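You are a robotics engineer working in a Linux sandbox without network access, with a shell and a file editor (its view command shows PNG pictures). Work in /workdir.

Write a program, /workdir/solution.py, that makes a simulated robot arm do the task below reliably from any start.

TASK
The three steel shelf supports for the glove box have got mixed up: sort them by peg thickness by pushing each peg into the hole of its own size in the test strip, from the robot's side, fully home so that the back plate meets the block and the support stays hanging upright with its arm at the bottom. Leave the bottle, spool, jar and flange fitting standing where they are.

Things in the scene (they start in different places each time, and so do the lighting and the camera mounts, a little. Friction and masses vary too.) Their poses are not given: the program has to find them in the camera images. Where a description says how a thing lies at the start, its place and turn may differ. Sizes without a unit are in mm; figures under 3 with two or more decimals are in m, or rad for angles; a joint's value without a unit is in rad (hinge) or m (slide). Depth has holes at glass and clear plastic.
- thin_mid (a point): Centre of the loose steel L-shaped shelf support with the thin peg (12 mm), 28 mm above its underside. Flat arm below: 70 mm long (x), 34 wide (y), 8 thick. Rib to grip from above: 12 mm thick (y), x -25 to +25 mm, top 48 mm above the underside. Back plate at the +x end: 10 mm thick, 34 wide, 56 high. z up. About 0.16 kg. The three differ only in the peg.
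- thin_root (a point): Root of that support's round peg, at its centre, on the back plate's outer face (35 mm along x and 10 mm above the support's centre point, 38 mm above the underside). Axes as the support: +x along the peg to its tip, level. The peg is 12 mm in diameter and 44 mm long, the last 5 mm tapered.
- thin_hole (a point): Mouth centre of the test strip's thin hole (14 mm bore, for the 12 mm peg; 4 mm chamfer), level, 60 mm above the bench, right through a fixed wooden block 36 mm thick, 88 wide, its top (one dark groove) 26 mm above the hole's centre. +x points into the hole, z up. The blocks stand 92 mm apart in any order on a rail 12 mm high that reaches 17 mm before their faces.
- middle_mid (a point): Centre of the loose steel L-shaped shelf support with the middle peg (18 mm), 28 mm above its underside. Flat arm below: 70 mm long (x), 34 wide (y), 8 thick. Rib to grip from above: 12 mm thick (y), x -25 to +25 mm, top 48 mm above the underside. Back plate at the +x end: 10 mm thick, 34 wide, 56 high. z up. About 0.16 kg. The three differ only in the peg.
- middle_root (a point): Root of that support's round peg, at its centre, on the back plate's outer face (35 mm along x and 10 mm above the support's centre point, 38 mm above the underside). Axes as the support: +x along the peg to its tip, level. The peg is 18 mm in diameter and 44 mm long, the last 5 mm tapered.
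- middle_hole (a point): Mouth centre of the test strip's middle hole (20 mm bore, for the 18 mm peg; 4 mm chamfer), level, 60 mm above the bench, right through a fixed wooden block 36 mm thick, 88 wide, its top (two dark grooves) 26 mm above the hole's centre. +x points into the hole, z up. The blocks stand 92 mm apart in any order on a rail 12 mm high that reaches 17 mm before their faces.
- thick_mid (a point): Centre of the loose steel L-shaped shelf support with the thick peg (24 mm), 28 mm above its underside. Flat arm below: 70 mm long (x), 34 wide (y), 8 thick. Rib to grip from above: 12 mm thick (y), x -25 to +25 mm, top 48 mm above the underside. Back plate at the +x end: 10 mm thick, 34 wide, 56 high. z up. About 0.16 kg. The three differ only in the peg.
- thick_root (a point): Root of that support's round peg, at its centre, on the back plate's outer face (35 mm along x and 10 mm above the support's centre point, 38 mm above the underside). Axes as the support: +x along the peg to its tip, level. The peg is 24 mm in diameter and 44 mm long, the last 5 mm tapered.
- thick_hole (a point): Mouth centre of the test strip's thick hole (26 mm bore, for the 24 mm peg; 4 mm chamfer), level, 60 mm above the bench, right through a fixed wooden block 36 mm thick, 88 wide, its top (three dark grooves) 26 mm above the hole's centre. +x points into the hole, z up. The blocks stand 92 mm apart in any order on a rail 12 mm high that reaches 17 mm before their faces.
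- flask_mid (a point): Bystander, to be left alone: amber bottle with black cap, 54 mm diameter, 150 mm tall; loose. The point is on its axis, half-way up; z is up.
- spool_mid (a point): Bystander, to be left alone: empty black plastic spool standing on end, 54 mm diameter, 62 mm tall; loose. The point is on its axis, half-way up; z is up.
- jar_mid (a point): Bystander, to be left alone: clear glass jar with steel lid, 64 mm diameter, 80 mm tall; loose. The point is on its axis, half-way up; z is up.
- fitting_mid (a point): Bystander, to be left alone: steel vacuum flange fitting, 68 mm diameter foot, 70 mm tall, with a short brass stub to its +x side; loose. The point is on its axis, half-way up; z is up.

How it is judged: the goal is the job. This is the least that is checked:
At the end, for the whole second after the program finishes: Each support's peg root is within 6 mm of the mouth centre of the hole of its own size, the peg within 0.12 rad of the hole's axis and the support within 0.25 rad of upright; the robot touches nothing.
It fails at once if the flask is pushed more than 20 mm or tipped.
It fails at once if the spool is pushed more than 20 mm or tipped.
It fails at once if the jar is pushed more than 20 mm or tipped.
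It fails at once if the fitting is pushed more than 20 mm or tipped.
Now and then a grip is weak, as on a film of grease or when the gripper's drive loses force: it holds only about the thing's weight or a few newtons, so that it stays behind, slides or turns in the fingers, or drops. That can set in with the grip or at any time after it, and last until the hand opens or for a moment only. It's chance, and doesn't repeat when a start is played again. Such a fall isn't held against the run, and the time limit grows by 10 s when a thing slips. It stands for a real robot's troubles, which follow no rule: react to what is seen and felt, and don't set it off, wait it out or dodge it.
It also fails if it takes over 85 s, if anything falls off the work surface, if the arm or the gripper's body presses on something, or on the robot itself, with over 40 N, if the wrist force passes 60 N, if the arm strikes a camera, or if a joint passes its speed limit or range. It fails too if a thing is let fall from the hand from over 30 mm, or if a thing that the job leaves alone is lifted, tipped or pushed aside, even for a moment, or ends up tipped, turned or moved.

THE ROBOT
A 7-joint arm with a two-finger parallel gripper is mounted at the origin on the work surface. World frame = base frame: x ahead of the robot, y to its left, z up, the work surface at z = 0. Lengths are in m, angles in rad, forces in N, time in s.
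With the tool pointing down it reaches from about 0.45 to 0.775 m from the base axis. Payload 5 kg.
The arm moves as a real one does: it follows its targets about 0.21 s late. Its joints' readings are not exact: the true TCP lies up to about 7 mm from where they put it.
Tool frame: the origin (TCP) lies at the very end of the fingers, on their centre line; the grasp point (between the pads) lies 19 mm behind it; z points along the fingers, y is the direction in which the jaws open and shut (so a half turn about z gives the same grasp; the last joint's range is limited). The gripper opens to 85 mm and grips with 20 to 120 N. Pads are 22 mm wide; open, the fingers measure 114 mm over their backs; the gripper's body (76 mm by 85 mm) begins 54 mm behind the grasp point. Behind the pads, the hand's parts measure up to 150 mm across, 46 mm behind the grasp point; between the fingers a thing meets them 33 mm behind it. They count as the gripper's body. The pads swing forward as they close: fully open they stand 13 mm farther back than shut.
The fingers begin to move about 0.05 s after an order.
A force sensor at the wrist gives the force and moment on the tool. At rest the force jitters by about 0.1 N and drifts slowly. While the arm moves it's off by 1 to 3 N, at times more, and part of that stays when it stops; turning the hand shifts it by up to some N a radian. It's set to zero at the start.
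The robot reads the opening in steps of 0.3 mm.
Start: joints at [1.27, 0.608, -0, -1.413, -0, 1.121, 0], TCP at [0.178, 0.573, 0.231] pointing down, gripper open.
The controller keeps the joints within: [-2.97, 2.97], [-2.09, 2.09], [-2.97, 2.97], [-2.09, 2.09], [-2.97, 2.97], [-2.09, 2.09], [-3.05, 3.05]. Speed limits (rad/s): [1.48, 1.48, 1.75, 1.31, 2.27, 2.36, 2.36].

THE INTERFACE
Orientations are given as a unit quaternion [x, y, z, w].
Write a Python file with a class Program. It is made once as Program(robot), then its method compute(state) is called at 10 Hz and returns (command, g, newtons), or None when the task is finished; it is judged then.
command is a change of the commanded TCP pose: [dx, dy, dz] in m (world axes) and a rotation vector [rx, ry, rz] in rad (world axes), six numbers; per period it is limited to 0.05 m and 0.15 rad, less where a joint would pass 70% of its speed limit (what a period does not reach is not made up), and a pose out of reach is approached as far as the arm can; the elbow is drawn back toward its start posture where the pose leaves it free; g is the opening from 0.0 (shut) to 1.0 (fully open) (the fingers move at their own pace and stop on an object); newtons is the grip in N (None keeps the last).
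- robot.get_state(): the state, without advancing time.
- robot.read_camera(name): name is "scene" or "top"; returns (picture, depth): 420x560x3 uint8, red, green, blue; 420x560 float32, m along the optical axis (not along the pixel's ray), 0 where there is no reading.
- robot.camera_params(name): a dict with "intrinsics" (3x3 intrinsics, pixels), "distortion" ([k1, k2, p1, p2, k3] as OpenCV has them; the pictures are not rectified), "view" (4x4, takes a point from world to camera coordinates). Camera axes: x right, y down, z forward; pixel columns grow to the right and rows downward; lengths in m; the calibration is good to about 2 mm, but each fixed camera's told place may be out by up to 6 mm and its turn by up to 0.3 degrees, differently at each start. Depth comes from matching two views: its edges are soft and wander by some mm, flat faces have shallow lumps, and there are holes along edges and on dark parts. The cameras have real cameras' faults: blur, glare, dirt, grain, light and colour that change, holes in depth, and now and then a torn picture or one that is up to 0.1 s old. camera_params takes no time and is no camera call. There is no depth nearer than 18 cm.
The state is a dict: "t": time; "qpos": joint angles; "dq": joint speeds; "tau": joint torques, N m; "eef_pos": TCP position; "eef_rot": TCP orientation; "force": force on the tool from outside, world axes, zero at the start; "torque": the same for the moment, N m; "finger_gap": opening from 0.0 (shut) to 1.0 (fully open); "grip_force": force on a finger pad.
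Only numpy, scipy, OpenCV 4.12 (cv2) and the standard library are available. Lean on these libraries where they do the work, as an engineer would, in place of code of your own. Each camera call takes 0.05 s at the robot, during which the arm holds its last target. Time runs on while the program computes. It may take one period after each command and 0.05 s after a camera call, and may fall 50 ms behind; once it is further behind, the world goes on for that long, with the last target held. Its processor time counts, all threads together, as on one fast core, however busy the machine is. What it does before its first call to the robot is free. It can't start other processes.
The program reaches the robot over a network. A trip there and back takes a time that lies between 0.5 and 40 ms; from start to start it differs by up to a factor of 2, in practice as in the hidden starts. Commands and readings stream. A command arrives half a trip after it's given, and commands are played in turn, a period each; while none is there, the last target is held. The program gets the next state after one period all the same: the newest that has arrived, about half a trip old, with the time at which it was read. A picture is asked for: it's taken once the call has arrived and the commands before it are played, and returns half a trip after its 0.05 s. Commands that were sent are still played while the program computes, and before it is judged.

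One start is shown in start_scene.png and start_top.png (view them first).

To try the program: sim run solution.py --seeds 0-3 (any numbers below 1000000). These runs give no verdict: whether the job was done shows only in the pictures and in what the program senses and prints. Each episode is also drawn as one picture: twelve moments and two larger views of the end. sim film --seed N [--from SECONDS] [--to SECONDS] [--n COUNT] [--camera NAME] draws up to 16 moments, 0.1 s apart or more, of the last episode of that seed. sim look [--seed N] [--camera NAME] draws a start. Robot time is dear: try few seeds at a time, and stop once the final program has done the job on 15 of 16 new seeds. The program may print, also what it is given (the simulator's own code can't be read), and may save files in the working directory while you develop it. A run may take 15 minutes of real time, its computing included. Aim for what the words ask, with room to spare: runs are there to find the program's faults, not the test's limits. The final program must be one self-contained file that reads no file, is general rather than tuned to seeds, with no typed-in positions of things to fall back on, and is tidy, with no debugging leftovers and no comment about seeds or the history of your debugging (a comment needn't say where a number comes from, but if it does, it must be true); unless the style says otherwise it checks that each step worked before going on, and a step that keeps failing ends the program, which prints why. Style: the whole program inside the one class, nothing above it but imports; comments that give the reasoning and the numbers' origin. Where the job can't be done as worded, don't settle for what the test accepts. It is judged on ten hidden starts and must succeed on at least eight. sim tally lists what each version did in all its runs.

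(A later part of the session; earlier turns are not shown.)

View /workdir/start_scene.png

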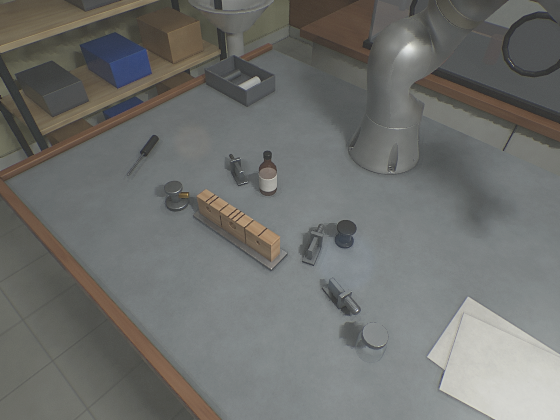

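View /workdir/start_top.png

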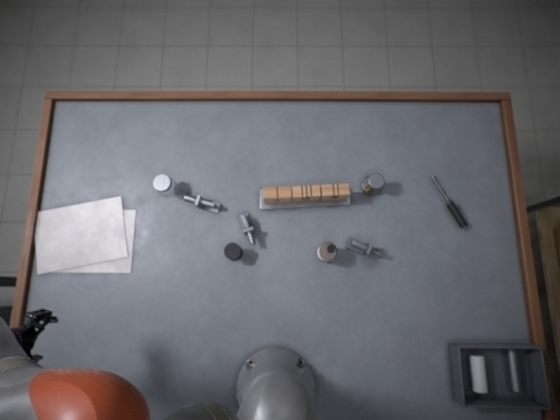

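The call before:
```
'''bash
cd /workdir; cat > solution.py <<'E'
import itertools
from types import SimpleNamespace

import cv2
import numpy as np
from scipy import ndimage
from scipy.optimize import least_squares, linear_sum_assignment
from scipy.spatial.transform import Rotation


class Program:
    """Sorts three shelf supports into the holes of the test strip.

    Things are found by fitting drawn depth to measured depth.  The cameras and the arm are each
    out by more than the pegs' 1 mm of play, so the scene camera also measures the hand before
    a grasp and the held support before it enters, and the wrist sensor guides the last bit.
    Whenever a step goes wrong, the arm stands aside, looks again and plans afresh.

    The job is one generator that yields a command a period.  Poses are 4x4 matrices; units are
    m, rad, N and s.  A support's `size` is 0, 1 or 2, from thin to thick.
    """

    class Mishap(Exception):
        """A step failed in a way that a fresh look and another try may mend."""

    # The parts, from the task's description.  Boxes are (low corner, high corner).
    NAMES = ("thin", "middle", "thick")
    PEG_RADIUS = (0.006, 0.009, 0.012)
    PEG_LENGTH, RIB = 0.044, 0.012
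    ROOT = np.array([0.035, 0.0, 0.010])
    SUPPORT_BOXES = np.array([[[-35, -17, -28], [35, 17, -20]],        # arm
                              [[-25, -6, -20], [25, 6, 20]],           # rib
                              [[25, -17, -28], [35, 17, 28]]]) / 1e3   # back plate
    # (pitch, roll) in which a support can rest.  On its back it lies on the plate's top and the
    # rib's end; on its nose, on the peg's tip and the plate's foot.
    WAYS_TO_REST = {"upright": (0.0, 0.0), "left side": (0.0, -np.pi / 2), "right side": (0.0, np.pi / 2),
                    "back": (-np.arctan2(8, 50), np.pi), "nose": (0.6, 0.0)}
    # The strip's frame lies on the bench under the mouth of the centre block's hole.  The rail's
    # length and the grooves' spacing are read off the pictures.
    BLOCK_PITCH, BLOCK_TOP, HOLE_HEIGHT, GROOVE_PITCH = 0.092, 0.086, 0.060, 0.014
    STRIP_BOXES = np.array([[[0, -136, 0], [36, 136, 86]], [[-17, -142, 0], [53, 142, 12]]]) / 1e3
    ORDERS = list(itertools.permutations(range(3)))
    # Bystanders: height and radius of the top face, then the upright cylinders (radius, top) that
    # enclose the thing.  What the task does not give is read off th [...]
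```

```text
0 lab[2. 0.] q[(0.84, 0.92), (0.76, 0.95), (0.46, 0.93)]
   0 room 12.0 G[ -2. -10.] pitch -0.0 gap 36 slant 0.00/18  n 35 12 h 0 cpu 0.1 0.0
   1 room 12.0 G[ -2. -10.] pitch -0.0 gap 36 slant 0.00/18  n 34 30 h -0 cpu 0.1 0.0
   2 room 12.0 G[ -2. -10.] pitch -0.0 gap 36 slant 0.00/18  n 26 31 h -0 cpu 0.0 0.0
1 lab[1.8 5.6] q[(0.85, 1.0), (0.73, 0.88), (0.67, 0.95)]
   2 room 12.0 G[ -2. -10.] pitch -0.0 gap 36 slant 0.00/18  n 30 11 h 0 cpu 0.1 0.0
   0 room 12.0 G[ -2. -10.] pitch -0.0 gap 36 slant 0.00/18  n 24 22 h 56 cpu 0.0 0.3
   1 room 12.0 G[ -2. -10.] pitch -0.0 gap 36 slant 0.00/18  n 24 25 h 100 cpu 0.0 0.4
2 lab[1.6 2.9] q[(0.82, 0.96), (0.72, 0.93), (0.48, 0.85)]
   0 room 12.0 G[ -2. -10.] pitch -0.0 gap 36 slant 0.00/18  n 29 20 h 0 cpu 0.1 0.0
   1 room 12.0 G[5. 1.] pitch -0.0 gap 36 slant 0.00/18  n 29 26 h 0 cpu 0.0 0.0
   2 room 12.0 G[ -2. -10.] pitch -0.0 gap 36 slant 0.00/18  n 25 14 h 0 cpu 0.0 0.0
3 lab[0.9 3.6] q[(0.84, 0.95), (0.64, 0.93), (0.73, 0.95)]
   0 room 12.0 G[ -2. -10.] pitch -0.0 gap 36 slant 0.00/18  n 46 31 h 56 cpu 0.1 0.2
   2 room 12.0 G[ -9. -10.] pitch -0.0 gap 36 slant -0.17/12  n 21 9 h 0 cpu 0.1 0.0
   1 room 12.0 G[ -2. -10.] pitch -0.0 gap 36 slant 0.00/18  n 39 36 h 56 cpu 0.0 0.3
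4 lab[ 3.7 -0.2] q[(0.75, 0.9), (0.65, 0.93), (0.56, 0.97)]
   2 room 12.0 G[ -2. -10.] pitch -0.0 gap 36 slant 0.00/18  n 36 33 h 0 cpu 0.1 0.0
   1 room 12.0 G[ -2. -10.] pitch -0.0 gap 36 slant 0.00/18  n 27 19 h -0 cpu 0.1 0.0
   0 room 12.0 G[ -2. -10.] pitch -0.0 gap 36 slant 0.00/10  n 37 39 h 56 cpu 0.0 0.3
5 lab[ 1.2 -8.4] q[(0.92, 0.95), (0.71, 0.94), (0.62, 0.93)]
   2 room 12.0 G[ -2. -10.] pitch -0.0 gap 36 slant 0.00/18  n 45 30 h 0 cpu 0.2 0.0
   0 room 12.0 G[ -2. -10.] pitch -0.0 gap 36 slant 0.00/18  n 23 19 h 86 cpu 0.1 0.4
   1 room 7.3 G[  5. -10.] pitch -0.0 gap 36 slant 0.33/12  n 28 17 h 0 cpu 0.1 0.1
6 lab[ 2.1 -1.8] q[(0.81, 0.92), (0.7, 0.93), (0.68, 0.97)]
   1 room 12.0 G[ -2. -10.] pitch -0.0 gap 36 slant 0.00/18  n 34 33 h -0 cpu 0.1 0.0
   2 room 12.0 G[ -2. -10.] pitch -0.0 gap 36 slant 0.00/18  n 26 13 h 0 cpu 0.1 0.0
   0 room 12.0 G[ -2. -10.] pitch -0.0 gap 36 slant 0.00/18  n 32 30 h 100 cpu 0.0 0.5
7 lab[-0.2  0.3] q[(0.84, 0.95), (0.7, 0.94), (0.43, 0.94)]
   2 room 12.0 G[ -2. -10.] pitch -0.0 gap 36 slant 0.00/18  n 34 16 h 0 cpu 0.1 0.0
   1 room 12.0 G[ -2. -10.] pitch -0.0 gap 36 slant 0.00/18  n 23 13 h -0 cpu 0.0 0.0
   0 room 12.0 G[ -2. -10.] pitch -0.0 gap 36 slant 0.00/18  n 37 38 h 86 cpu 0.0 0.2
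8 lab[3.5 4.2] q[(0.89, 0.91), (0.77, 0.92), (0.52, 0.94)]
   0 room 12.0 G[ -2. -10.] pitch -0.0 gap 36 slant 0.00/18  n 33 17 h -0 cpu 0.1 0.0
   2 room 12.0 G[ -2. -10.] pitch -0.0 gap 36 slant 0.00/18  n 39 38 h 86 cpu 0.1 0.4
   1 room 12.0 G[-2. -4.] pitch -0.0 gap 36 slant 0.00/18  n 33 29 h 56 cpu 0.0 0.3
9 lab[ 2.6 -1.1] q[(0.79, 0.9), (0.82, 0.95), (0.61, 0.84)]
   0 room 12.0 G[ -2. -10.] pitch -0.0 gap 36 slant 0.00/18  n 32 14 h 0 cpu 0.1 0.0
   2 room 12.0 G[ -2. -10.] pitch -0.0 gap 36 slant 0.00/18  n 31 26 h -0 cpu 0.1 0.0
   1 room 11.8 G[-16. -10.] pitch -0.0 gap 36 slant 0.00/18  n 41 41 h 56 cpu 0.0 0.3
10 lab[-3.7  0.3] q[(0.73, 0.87), (0.72, 0.99), (0.54, 0.86)]
   1 room 12.0 G[ -2. -10.] pitch -0.0 gap 36 slant 0.00/18  n 36 28 h 0 cpu 0.1 0.0
   0 room 12.0 G[ -2. -10.] pitch -0.0 gap 36 slant 0.00/18  n 31 25 h 0 cpu 0.1 0.0
   2 room 12.0 G[ -2. -10.] pitch -0.0 gap 36 slant 0.00/18  n 24 20 h 56 cpu 0.0 0.3
11 lab[3.9 0.7] q[(0.81, 0.94), (0.62, 0.92), (0.61, 0.92)]
   2 room 12.0 G[ -2. -10.] pitch -0.0 gap 36 slant 0.33/12  n 37 14 h -0 cpu 0.2 0.0
   1 room 12.0 G[ -2. -10.] pitch -0.0 gap 36 slant 0.00/18  n 31 35 h 86 cpu 0.1 0.3
   0 room 12.0 G[ -2. -10.] pitch -0.0 gap 36 slant -0.48/12  n 35 29 h 86 cpu 0.1 0.3
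12 lab[3. 0.] q[(0.83, 0.96), (0.67, 0.93), (0.62, 0.99)]
   2 room 12.0 G[ -2. -10.] pitch -0.0 gap 36 slant 0.00/18  n 34 13 h 0 cpu 0.1 0.0
   1 room 12.0 G[ -2. -10.] pitch -0.0 gap 36 slant 0.00/18  n 24 16 h -0 cpu 0.0 0.0
   0 room 12.0 G[ -2. -10.] pitch -0.0 gap 36 slant 0.00/18  n 27 15 h -0 cpu 0.0 0.0
13 lab[ 0.7 -2.7] q[(0.79, 0.94), (0.75, 0.94), (0.72, 0.94)]
   0 room 12.0 G[ -2. -10.] pitch -0.0 gap 36 slant 0.00/18  n 45 31 h -0 cpu 0.1 0.0
   1 room 12.0 G[ -2. -10.] pitch -0.0 gap 36 slant 0.00/18  n 36 33 h -0 cpu 0.0 0.0
   2 room 12.0 G[ -2. -10.] pitch -0.0 gap 36 slant 0.00/18  n 26 23 h 56 cpu 0.0 0.2
14 lab[4.2 4.5] q[(0.87, 0.93), (0.81, 0.91), (0.63, 0.82)]
   1 room 12.0 G[ -2. -10.] pitch -0.0 gap 36 slant 0.00/18  n 42 28 h -0 cpu 0.1 0.0
   2 room 12.0 G[ -2. -10.] pitch -0.0 gap 36 slant 0.00/18  n 31 29 h 86 cpu 0.0 0.3
   0 room 12.0 G[ -2. -10.] pitch -0.0 gap 36 slant 0.00/18  n 33 32 h -0 cpu 0.0 0.0
15 lab[ 2.2 -0.4] q[(0.91, 0.97), (0.68, 0.9), (0.62, 0.95)]
   0 room 12.0 G[ -2. -10.] pitch -0.0 gap 36 slant 0.00/18  n 30 11 h 0 cpu 0.1 0.0
   1 room 12.0 G[ -2. -10.] pitch -0.0 gap 36 slant 0.00/18  n 33 28 h -0 cpu 0.0 0.0
   2 room 12.0 G[ -2. -10.] pitch -0.0 gap 36 slant 0.00/18  n 28 33 h -0 cpu 0.0 0.0
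16 lab[ 4.2 -2.3] q[(0.66, 0.9), (0.72, 0.91), (0.47, 0.96)]
   0 room 12.0 G[ -2. -10.] pitch -0.0 gap 36 slant 0.00/18  n 35 30 h 100 cpu 0.1 0.4
   2 room 12.0 G[ -2. -10.] pitch -0.0 gap 36 slant -0.17/12  n 31 28 h 0 cpu 0.1 0.0
   1 room 12.0 G[ -2. -10.] pitch -0.0 gap 36 slant 0.00/18  n 33 33 h 86 cpu 0.0 0.3
17 lab[-3.1 -0.6] q[(0.9, 0.94), (0.64, 0.95), (0.7, 0.95)]
   0 room 12.0 G[ -2. -10.] pitch -0.0 gap 36 slant 0.00/18  n 45 31 h 0 cpu 0.1 0.0
   1 room 12.0 G[ -2. -10.] pitch -0.0 gap 36 slant 0.00/18  n 33 26 h 0 cpu 0.1 0.0
   2 room 11.4 G[-4.4  1.2] pitch 0.2 gap 36 slant 0.00/18  n 37 37 h 56 cpu 0.0 0.2
18 lab[-1.1  0.6] q[(0.81, 0.86), (0.76, 0.92), (0.69, 0.98)]
   0 room 12.0 G[ -2. -10.] pitch -0.0 gap 36 slant 0.00/18  n 31 15 h 0 cpu 0.1 0.0
   1 room 12.0 G[ -2. -10.] pitch -0.0 gap 36 slant 0.00/18  n 24 32 h 0 cpu 0.0 0.0
   2 room 12.0 G[ -2. -10.] pitch -0.0 gap 36 slant 0.00/18  n 52 27 h 56 cpu 0.0 0.2
19 lab[ 3.2 -2.4] q[(0.77, 0.92), (0.78, 1.01), (0.5, 0.93)]
   0 room 12.0 G[ -2. -10.] pitch -0.0 gap 36 slant 0.00/18  n 35 14 h 0 cpu 0.0 0.0
   1 room 12.0 G[ -2. -10.] pitch -0.0 gap 36 slant 0.00/18  n 24 13 h 0 cpu 0.0 0.0
   2 room 12.0 G[ -2. -10.] pitch -0.0 gap 36 slant 0.00/18  n 28 20 h 86 cpu 0.0 0.2
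20 lab[ 3.3 -5.1] q[(0.8, 0.95), (0.67, 0.93), (0.49, 0.89)]
   0 room 12.0 G[ -2. -10.] pitch -0.0 gap 36 slant 0.00/18  n 35 13 h 0 cpu 0.0 0.0
   2 room 12.0 G[ -2. -10.] pitch -0.0 gap 36 slant 0.00/18  n 24 19 h 56 cpu 0.0 0.1
   1 room 12.0 G[ -2. -10.] pitch -0.0 gap 36 slant 0.00/18  n 23 21 h 86 cpu 0.0 0.2
21 lab[-0.6  2.5] q[(0.77, 0.94), (0.78, 0.91), (0.49, 0.93)]
   2 room 12.0 G[ -2. -10.] pitch -0.0 gap 36 slant 0.00/18  n 33 7 h 0 cpu 0.1 0.0
   1 room 12.0 G[ -2. -10.] pitch -0.0 gap 36 slant 0.00/18  n 37 37 h 100 cpu 0.1 0.4
   0 room 9.2 G[ 5. -4.] pitch -0.0 gap 36 slant 0.17/12  n 28 26 h 86 cpu 0.0 0.2
22 lab[2.9 3.2] q[(0.75, 0.85), (0.69, 0.97), (0.57, 0.93)]
   0 room 12.0 G[ -2. -10.] pitch -0.0 gap 36 slant 0.00/18  n 36 17 h -0 cpu 0.0 0.0
   2 room 12.0 G[ -2. -10.] pitch -0.0 gap 36 slant 0.00/18  n 21 16 h 56 cpu 0.0 0.1
   1 room 12.0 G[ -2. -10.] pitch -0.0 gap 36 slant 0.00/18  n 30 29 h 86 cpu 0.0 0.2
23 lab[3.9 2.7] q[(0.7, 0.96), (0.74, 0.95), (0.6, 0.92)]
   1 room 12.0 G[ -2. -10.] pitch -0.0 gap 36 slant 0.00/18  n 39 20 h -0 cpu 0.0 0.0
   2 room 12.0 G[ -2. -10.] pitch -0.0 gap 36 slant 0.00/18  n 35 33 h -0 cpu 0.0 0.0
   0 room 12.0 G[ -2. -10.] pitch -0.0 gap 36 slant 0.00/18  n 33 30 h 100 cpu 0.0 0.3
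24 lab[ 2.1 -1. ] q[(0.94, 0.97), (0.63, 0.8), (0.71, 0.89)]
   0 room 12.0 G[ -2. -10.] pitch -0.0 gap 36 slant 0.00/18  n 46 34 h 0 cpu 0.1 0.0
   1 room 12.0 G[ -2. -10.] pitch -0.0 gap 36 slant 0.00/18  n 33 34 h 56 cpu 0.0 0.2
   2 room 12.0 G[-2. -4.] pitch -0.0 gap 36 slant 0.00/18  n 39 42 h 0 cpu 0.0 0.0
25 lab[2. 1.] q[(0.73, 0.91), (0.77, 0.93), (0.5, 0.92)]
   0 room 12.0 G[ -2. -10.] pitch -0.0 gap 36 slant 0.00/18  n 35 14 h -0 cpu 0.0 0.0
   2 room 12.0 G[ -2. -10.] pitch -0.0 gap 36 slant 0.00/18  n 22 11 h -0 cpu 0.0 0.0
   1 room 12.0 G[ -2. -10.] pitch -0.0 gap 36 slant 0.00/18  n 27 14 h -0 cpu 0.0 0.0
26 lab[ 1.1 -0.8] q[(0.89, 0.94), (0.68, 0.91), (0.51, 0.81)]
   1 room 12.0 G[ -2. -10.] pitch -0.0 gap 36 slant 0.00/18  n 38 29 h 86 cpu 0.1 0.2
   0 room 12.0 G[ -2. -10.] pitch -0.0 gap 36 slant 0.00/18  n 27 21 h 56 cpu 0.1 0.2
   2 room 12.0 G[5. 1.] pitch -0.0 gap 36 slant 0.48/12  n 37 41 h 56 cpu 0.1 0.2
27 lab[ 1.8 -4.7] q[(0.8, 0.92), (0.81, 0.91), (0.41, 0.91)]
   2 room 12.0 G[ -2. -10.] pitch -0.0 gap 36 slant 0.00/18  n 36 19 h -0 cpu 0.1 0.0
   0 room 12.0 G[ -2. -10.] pitch -0.0 gap 36 slant 0.00/18  n 35 31 h 0 cpu 0.0 0.0
   1 room 12.0 G[ -2. -10.] pitch -0.0 gap 36 slant 0.00/18  n 26 34 h 0 cpu 0.0 0.0
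28 lab[0.  2.5] q[(0.74, 0.9), (0.69, 0.93), (0.62, 0.88)]
   1 room 12.0 G[ -2. -10.] pitch -0.0 gap 36 slant 0.00/18  n 30 25 h 0 cpu 0.1 0.0
   0 room 12.0 G[ -2. -10.] pitch -0.0 gap 36 slant 0.00/18  n 31 29 h 86 cpu 0.1 0.3
   2 room 12.0 G[ -2. -10.] pitch -0.0 gap 36 slant 0.00/10  n 31 30 h 56 cpu 0.0 0.2
29 lab[2.3 2.4] q[(0.84, 0.92), (0.59, 0.88), (0.51, 0.9)]
   0 room 12.0 G[ -2. -10.] pitch -0.0 gap 36 slant -0.17/12  n 38 21 h 86 cpu 0.2 0.2
   1 PARK [ 42.3  35.6   1.8 -99.4   0.    0. ] cpu 5.8
   FAIL there is no room to bring the thick or middle support home without touching something else
30 lab[ 1.9 -0.4] q[(0.82, 0.91), (0.59, 0.87), (0.52, 0.98)]
   0 room 12.0 G[ -2. -10.] pitch -0.0 gap 36 slant 0.00/18  n 32 22 h -0 cpu 0.1 0.0
   1 room 12.0 G[ -2. -10.] pitch -0.0 gap 36 slant 0.00/18  n 23 19 h 100 cpu 0.0 0.2
   2 room 12.0 G[ -2. -10.] pitch -0.0 gap 36 slant 0.00/18  n 34 30 h -0 cpu 0.0 0.0
31 lab[0.4 0.3] q[(0.8, 0.9), (0.75, 0.89), (0.63, 0.99)]
   0 room 12.0 G[ -2. -10.] pitch -0.0 gap 36 slant 0.00/18  n 35 14 h 0 cpu 0.0 0.0
   1 room 12.0 G[ -2. -10.] pitch -0.0 gap 36 slant 0.00/18  n 27 23 h -0 cpu 0.0 0.0
   2 room 12.0 G[ -2. -10.] pitch -0.0 gap 36 slant 0.00/18  n 25 20 h 56 cpu 0.0 0.2
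32 lab[2.5 4.9] q[(0.82, 0.94), (0.7, 0.94), (0.44, 0.91)]
   1 room 12.0 G[ -2. -10.] pitch -0.0 gap 36 slant 0.00/18  n 35 15 h -0 cpu 0.0 0.0
   0 room 12.0 G[ -2. -10.] pitch -0.0 gap 36 slant 0.00/18  n 25 19 h -0 cpu 0.0 0.0
   2 room 12.0 G[ -2. -10.] pitch -0.0 gap 36 slant 0.00/18  n 29 27 h -0 cpu 0.0 0.0
33 lab[-1.2 -1.9] q[(0.8, 0.92), (0.63, 0.91), (0.65, 0.93)]
   0 room 12.0 G[ -2. -10.] pitch -0.0 gap 36 slant 0.00/18  n 27 32 h 0 cpu 0.1 0.0
   1 room 12.0 G[ -2. -10.] pitch -0.0 gap 36 slant 0.00/18  n 39 14 h 56 cpu 0.1 0.2
   2 room 12.0 G[ -2. -10.] pitch -0.0 gap 36 slant 0.00/18  n 33 27 h 0 cpu 0.0 0.0
34 lab[2.  1.6] q[(0.84, 0.94), (0.62, 0.88), (0.42, 0.85)]
   2 room 12.0 G[ -2. -10.] pitch -0.0 gap 36 slant 0.00/18  n 34 14 h 0 cpu 0.0 0.0
   0 room 12.0 G[ -2. -10.] pitch -0.0 gap 36 slant 0.00/18  n 24 20 h -0 cpu 0.0 0.0
   1 room 12.0 G[ -2. -10.] pitch -0.0 gap 36 slant 0.00/18  n 25 14 h 0 cpu 0.0 0.0
35 lab[-0.9 -0.2] q[(0.76, 0.93), (0.77, 0.96), (0.57, 0.95)]
   1 room 12.0 G[ -2. -10.] pitch -0.0 gap 36 slant 0.00/18  n 38 33 h -0 cpu 0.3 0.0
   0 room 12.0 G[ -2. -10.] pitch -0.0 gap 36 slant 0.00/18  n 27 46 h 86 cpu 0.4 0.3
   2 room 3.5 G[-6.7  1.9] pitch 0.4 gap 26 slant 0.00/18  n 39 20 h 56 cpu 0.3 0.2
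```

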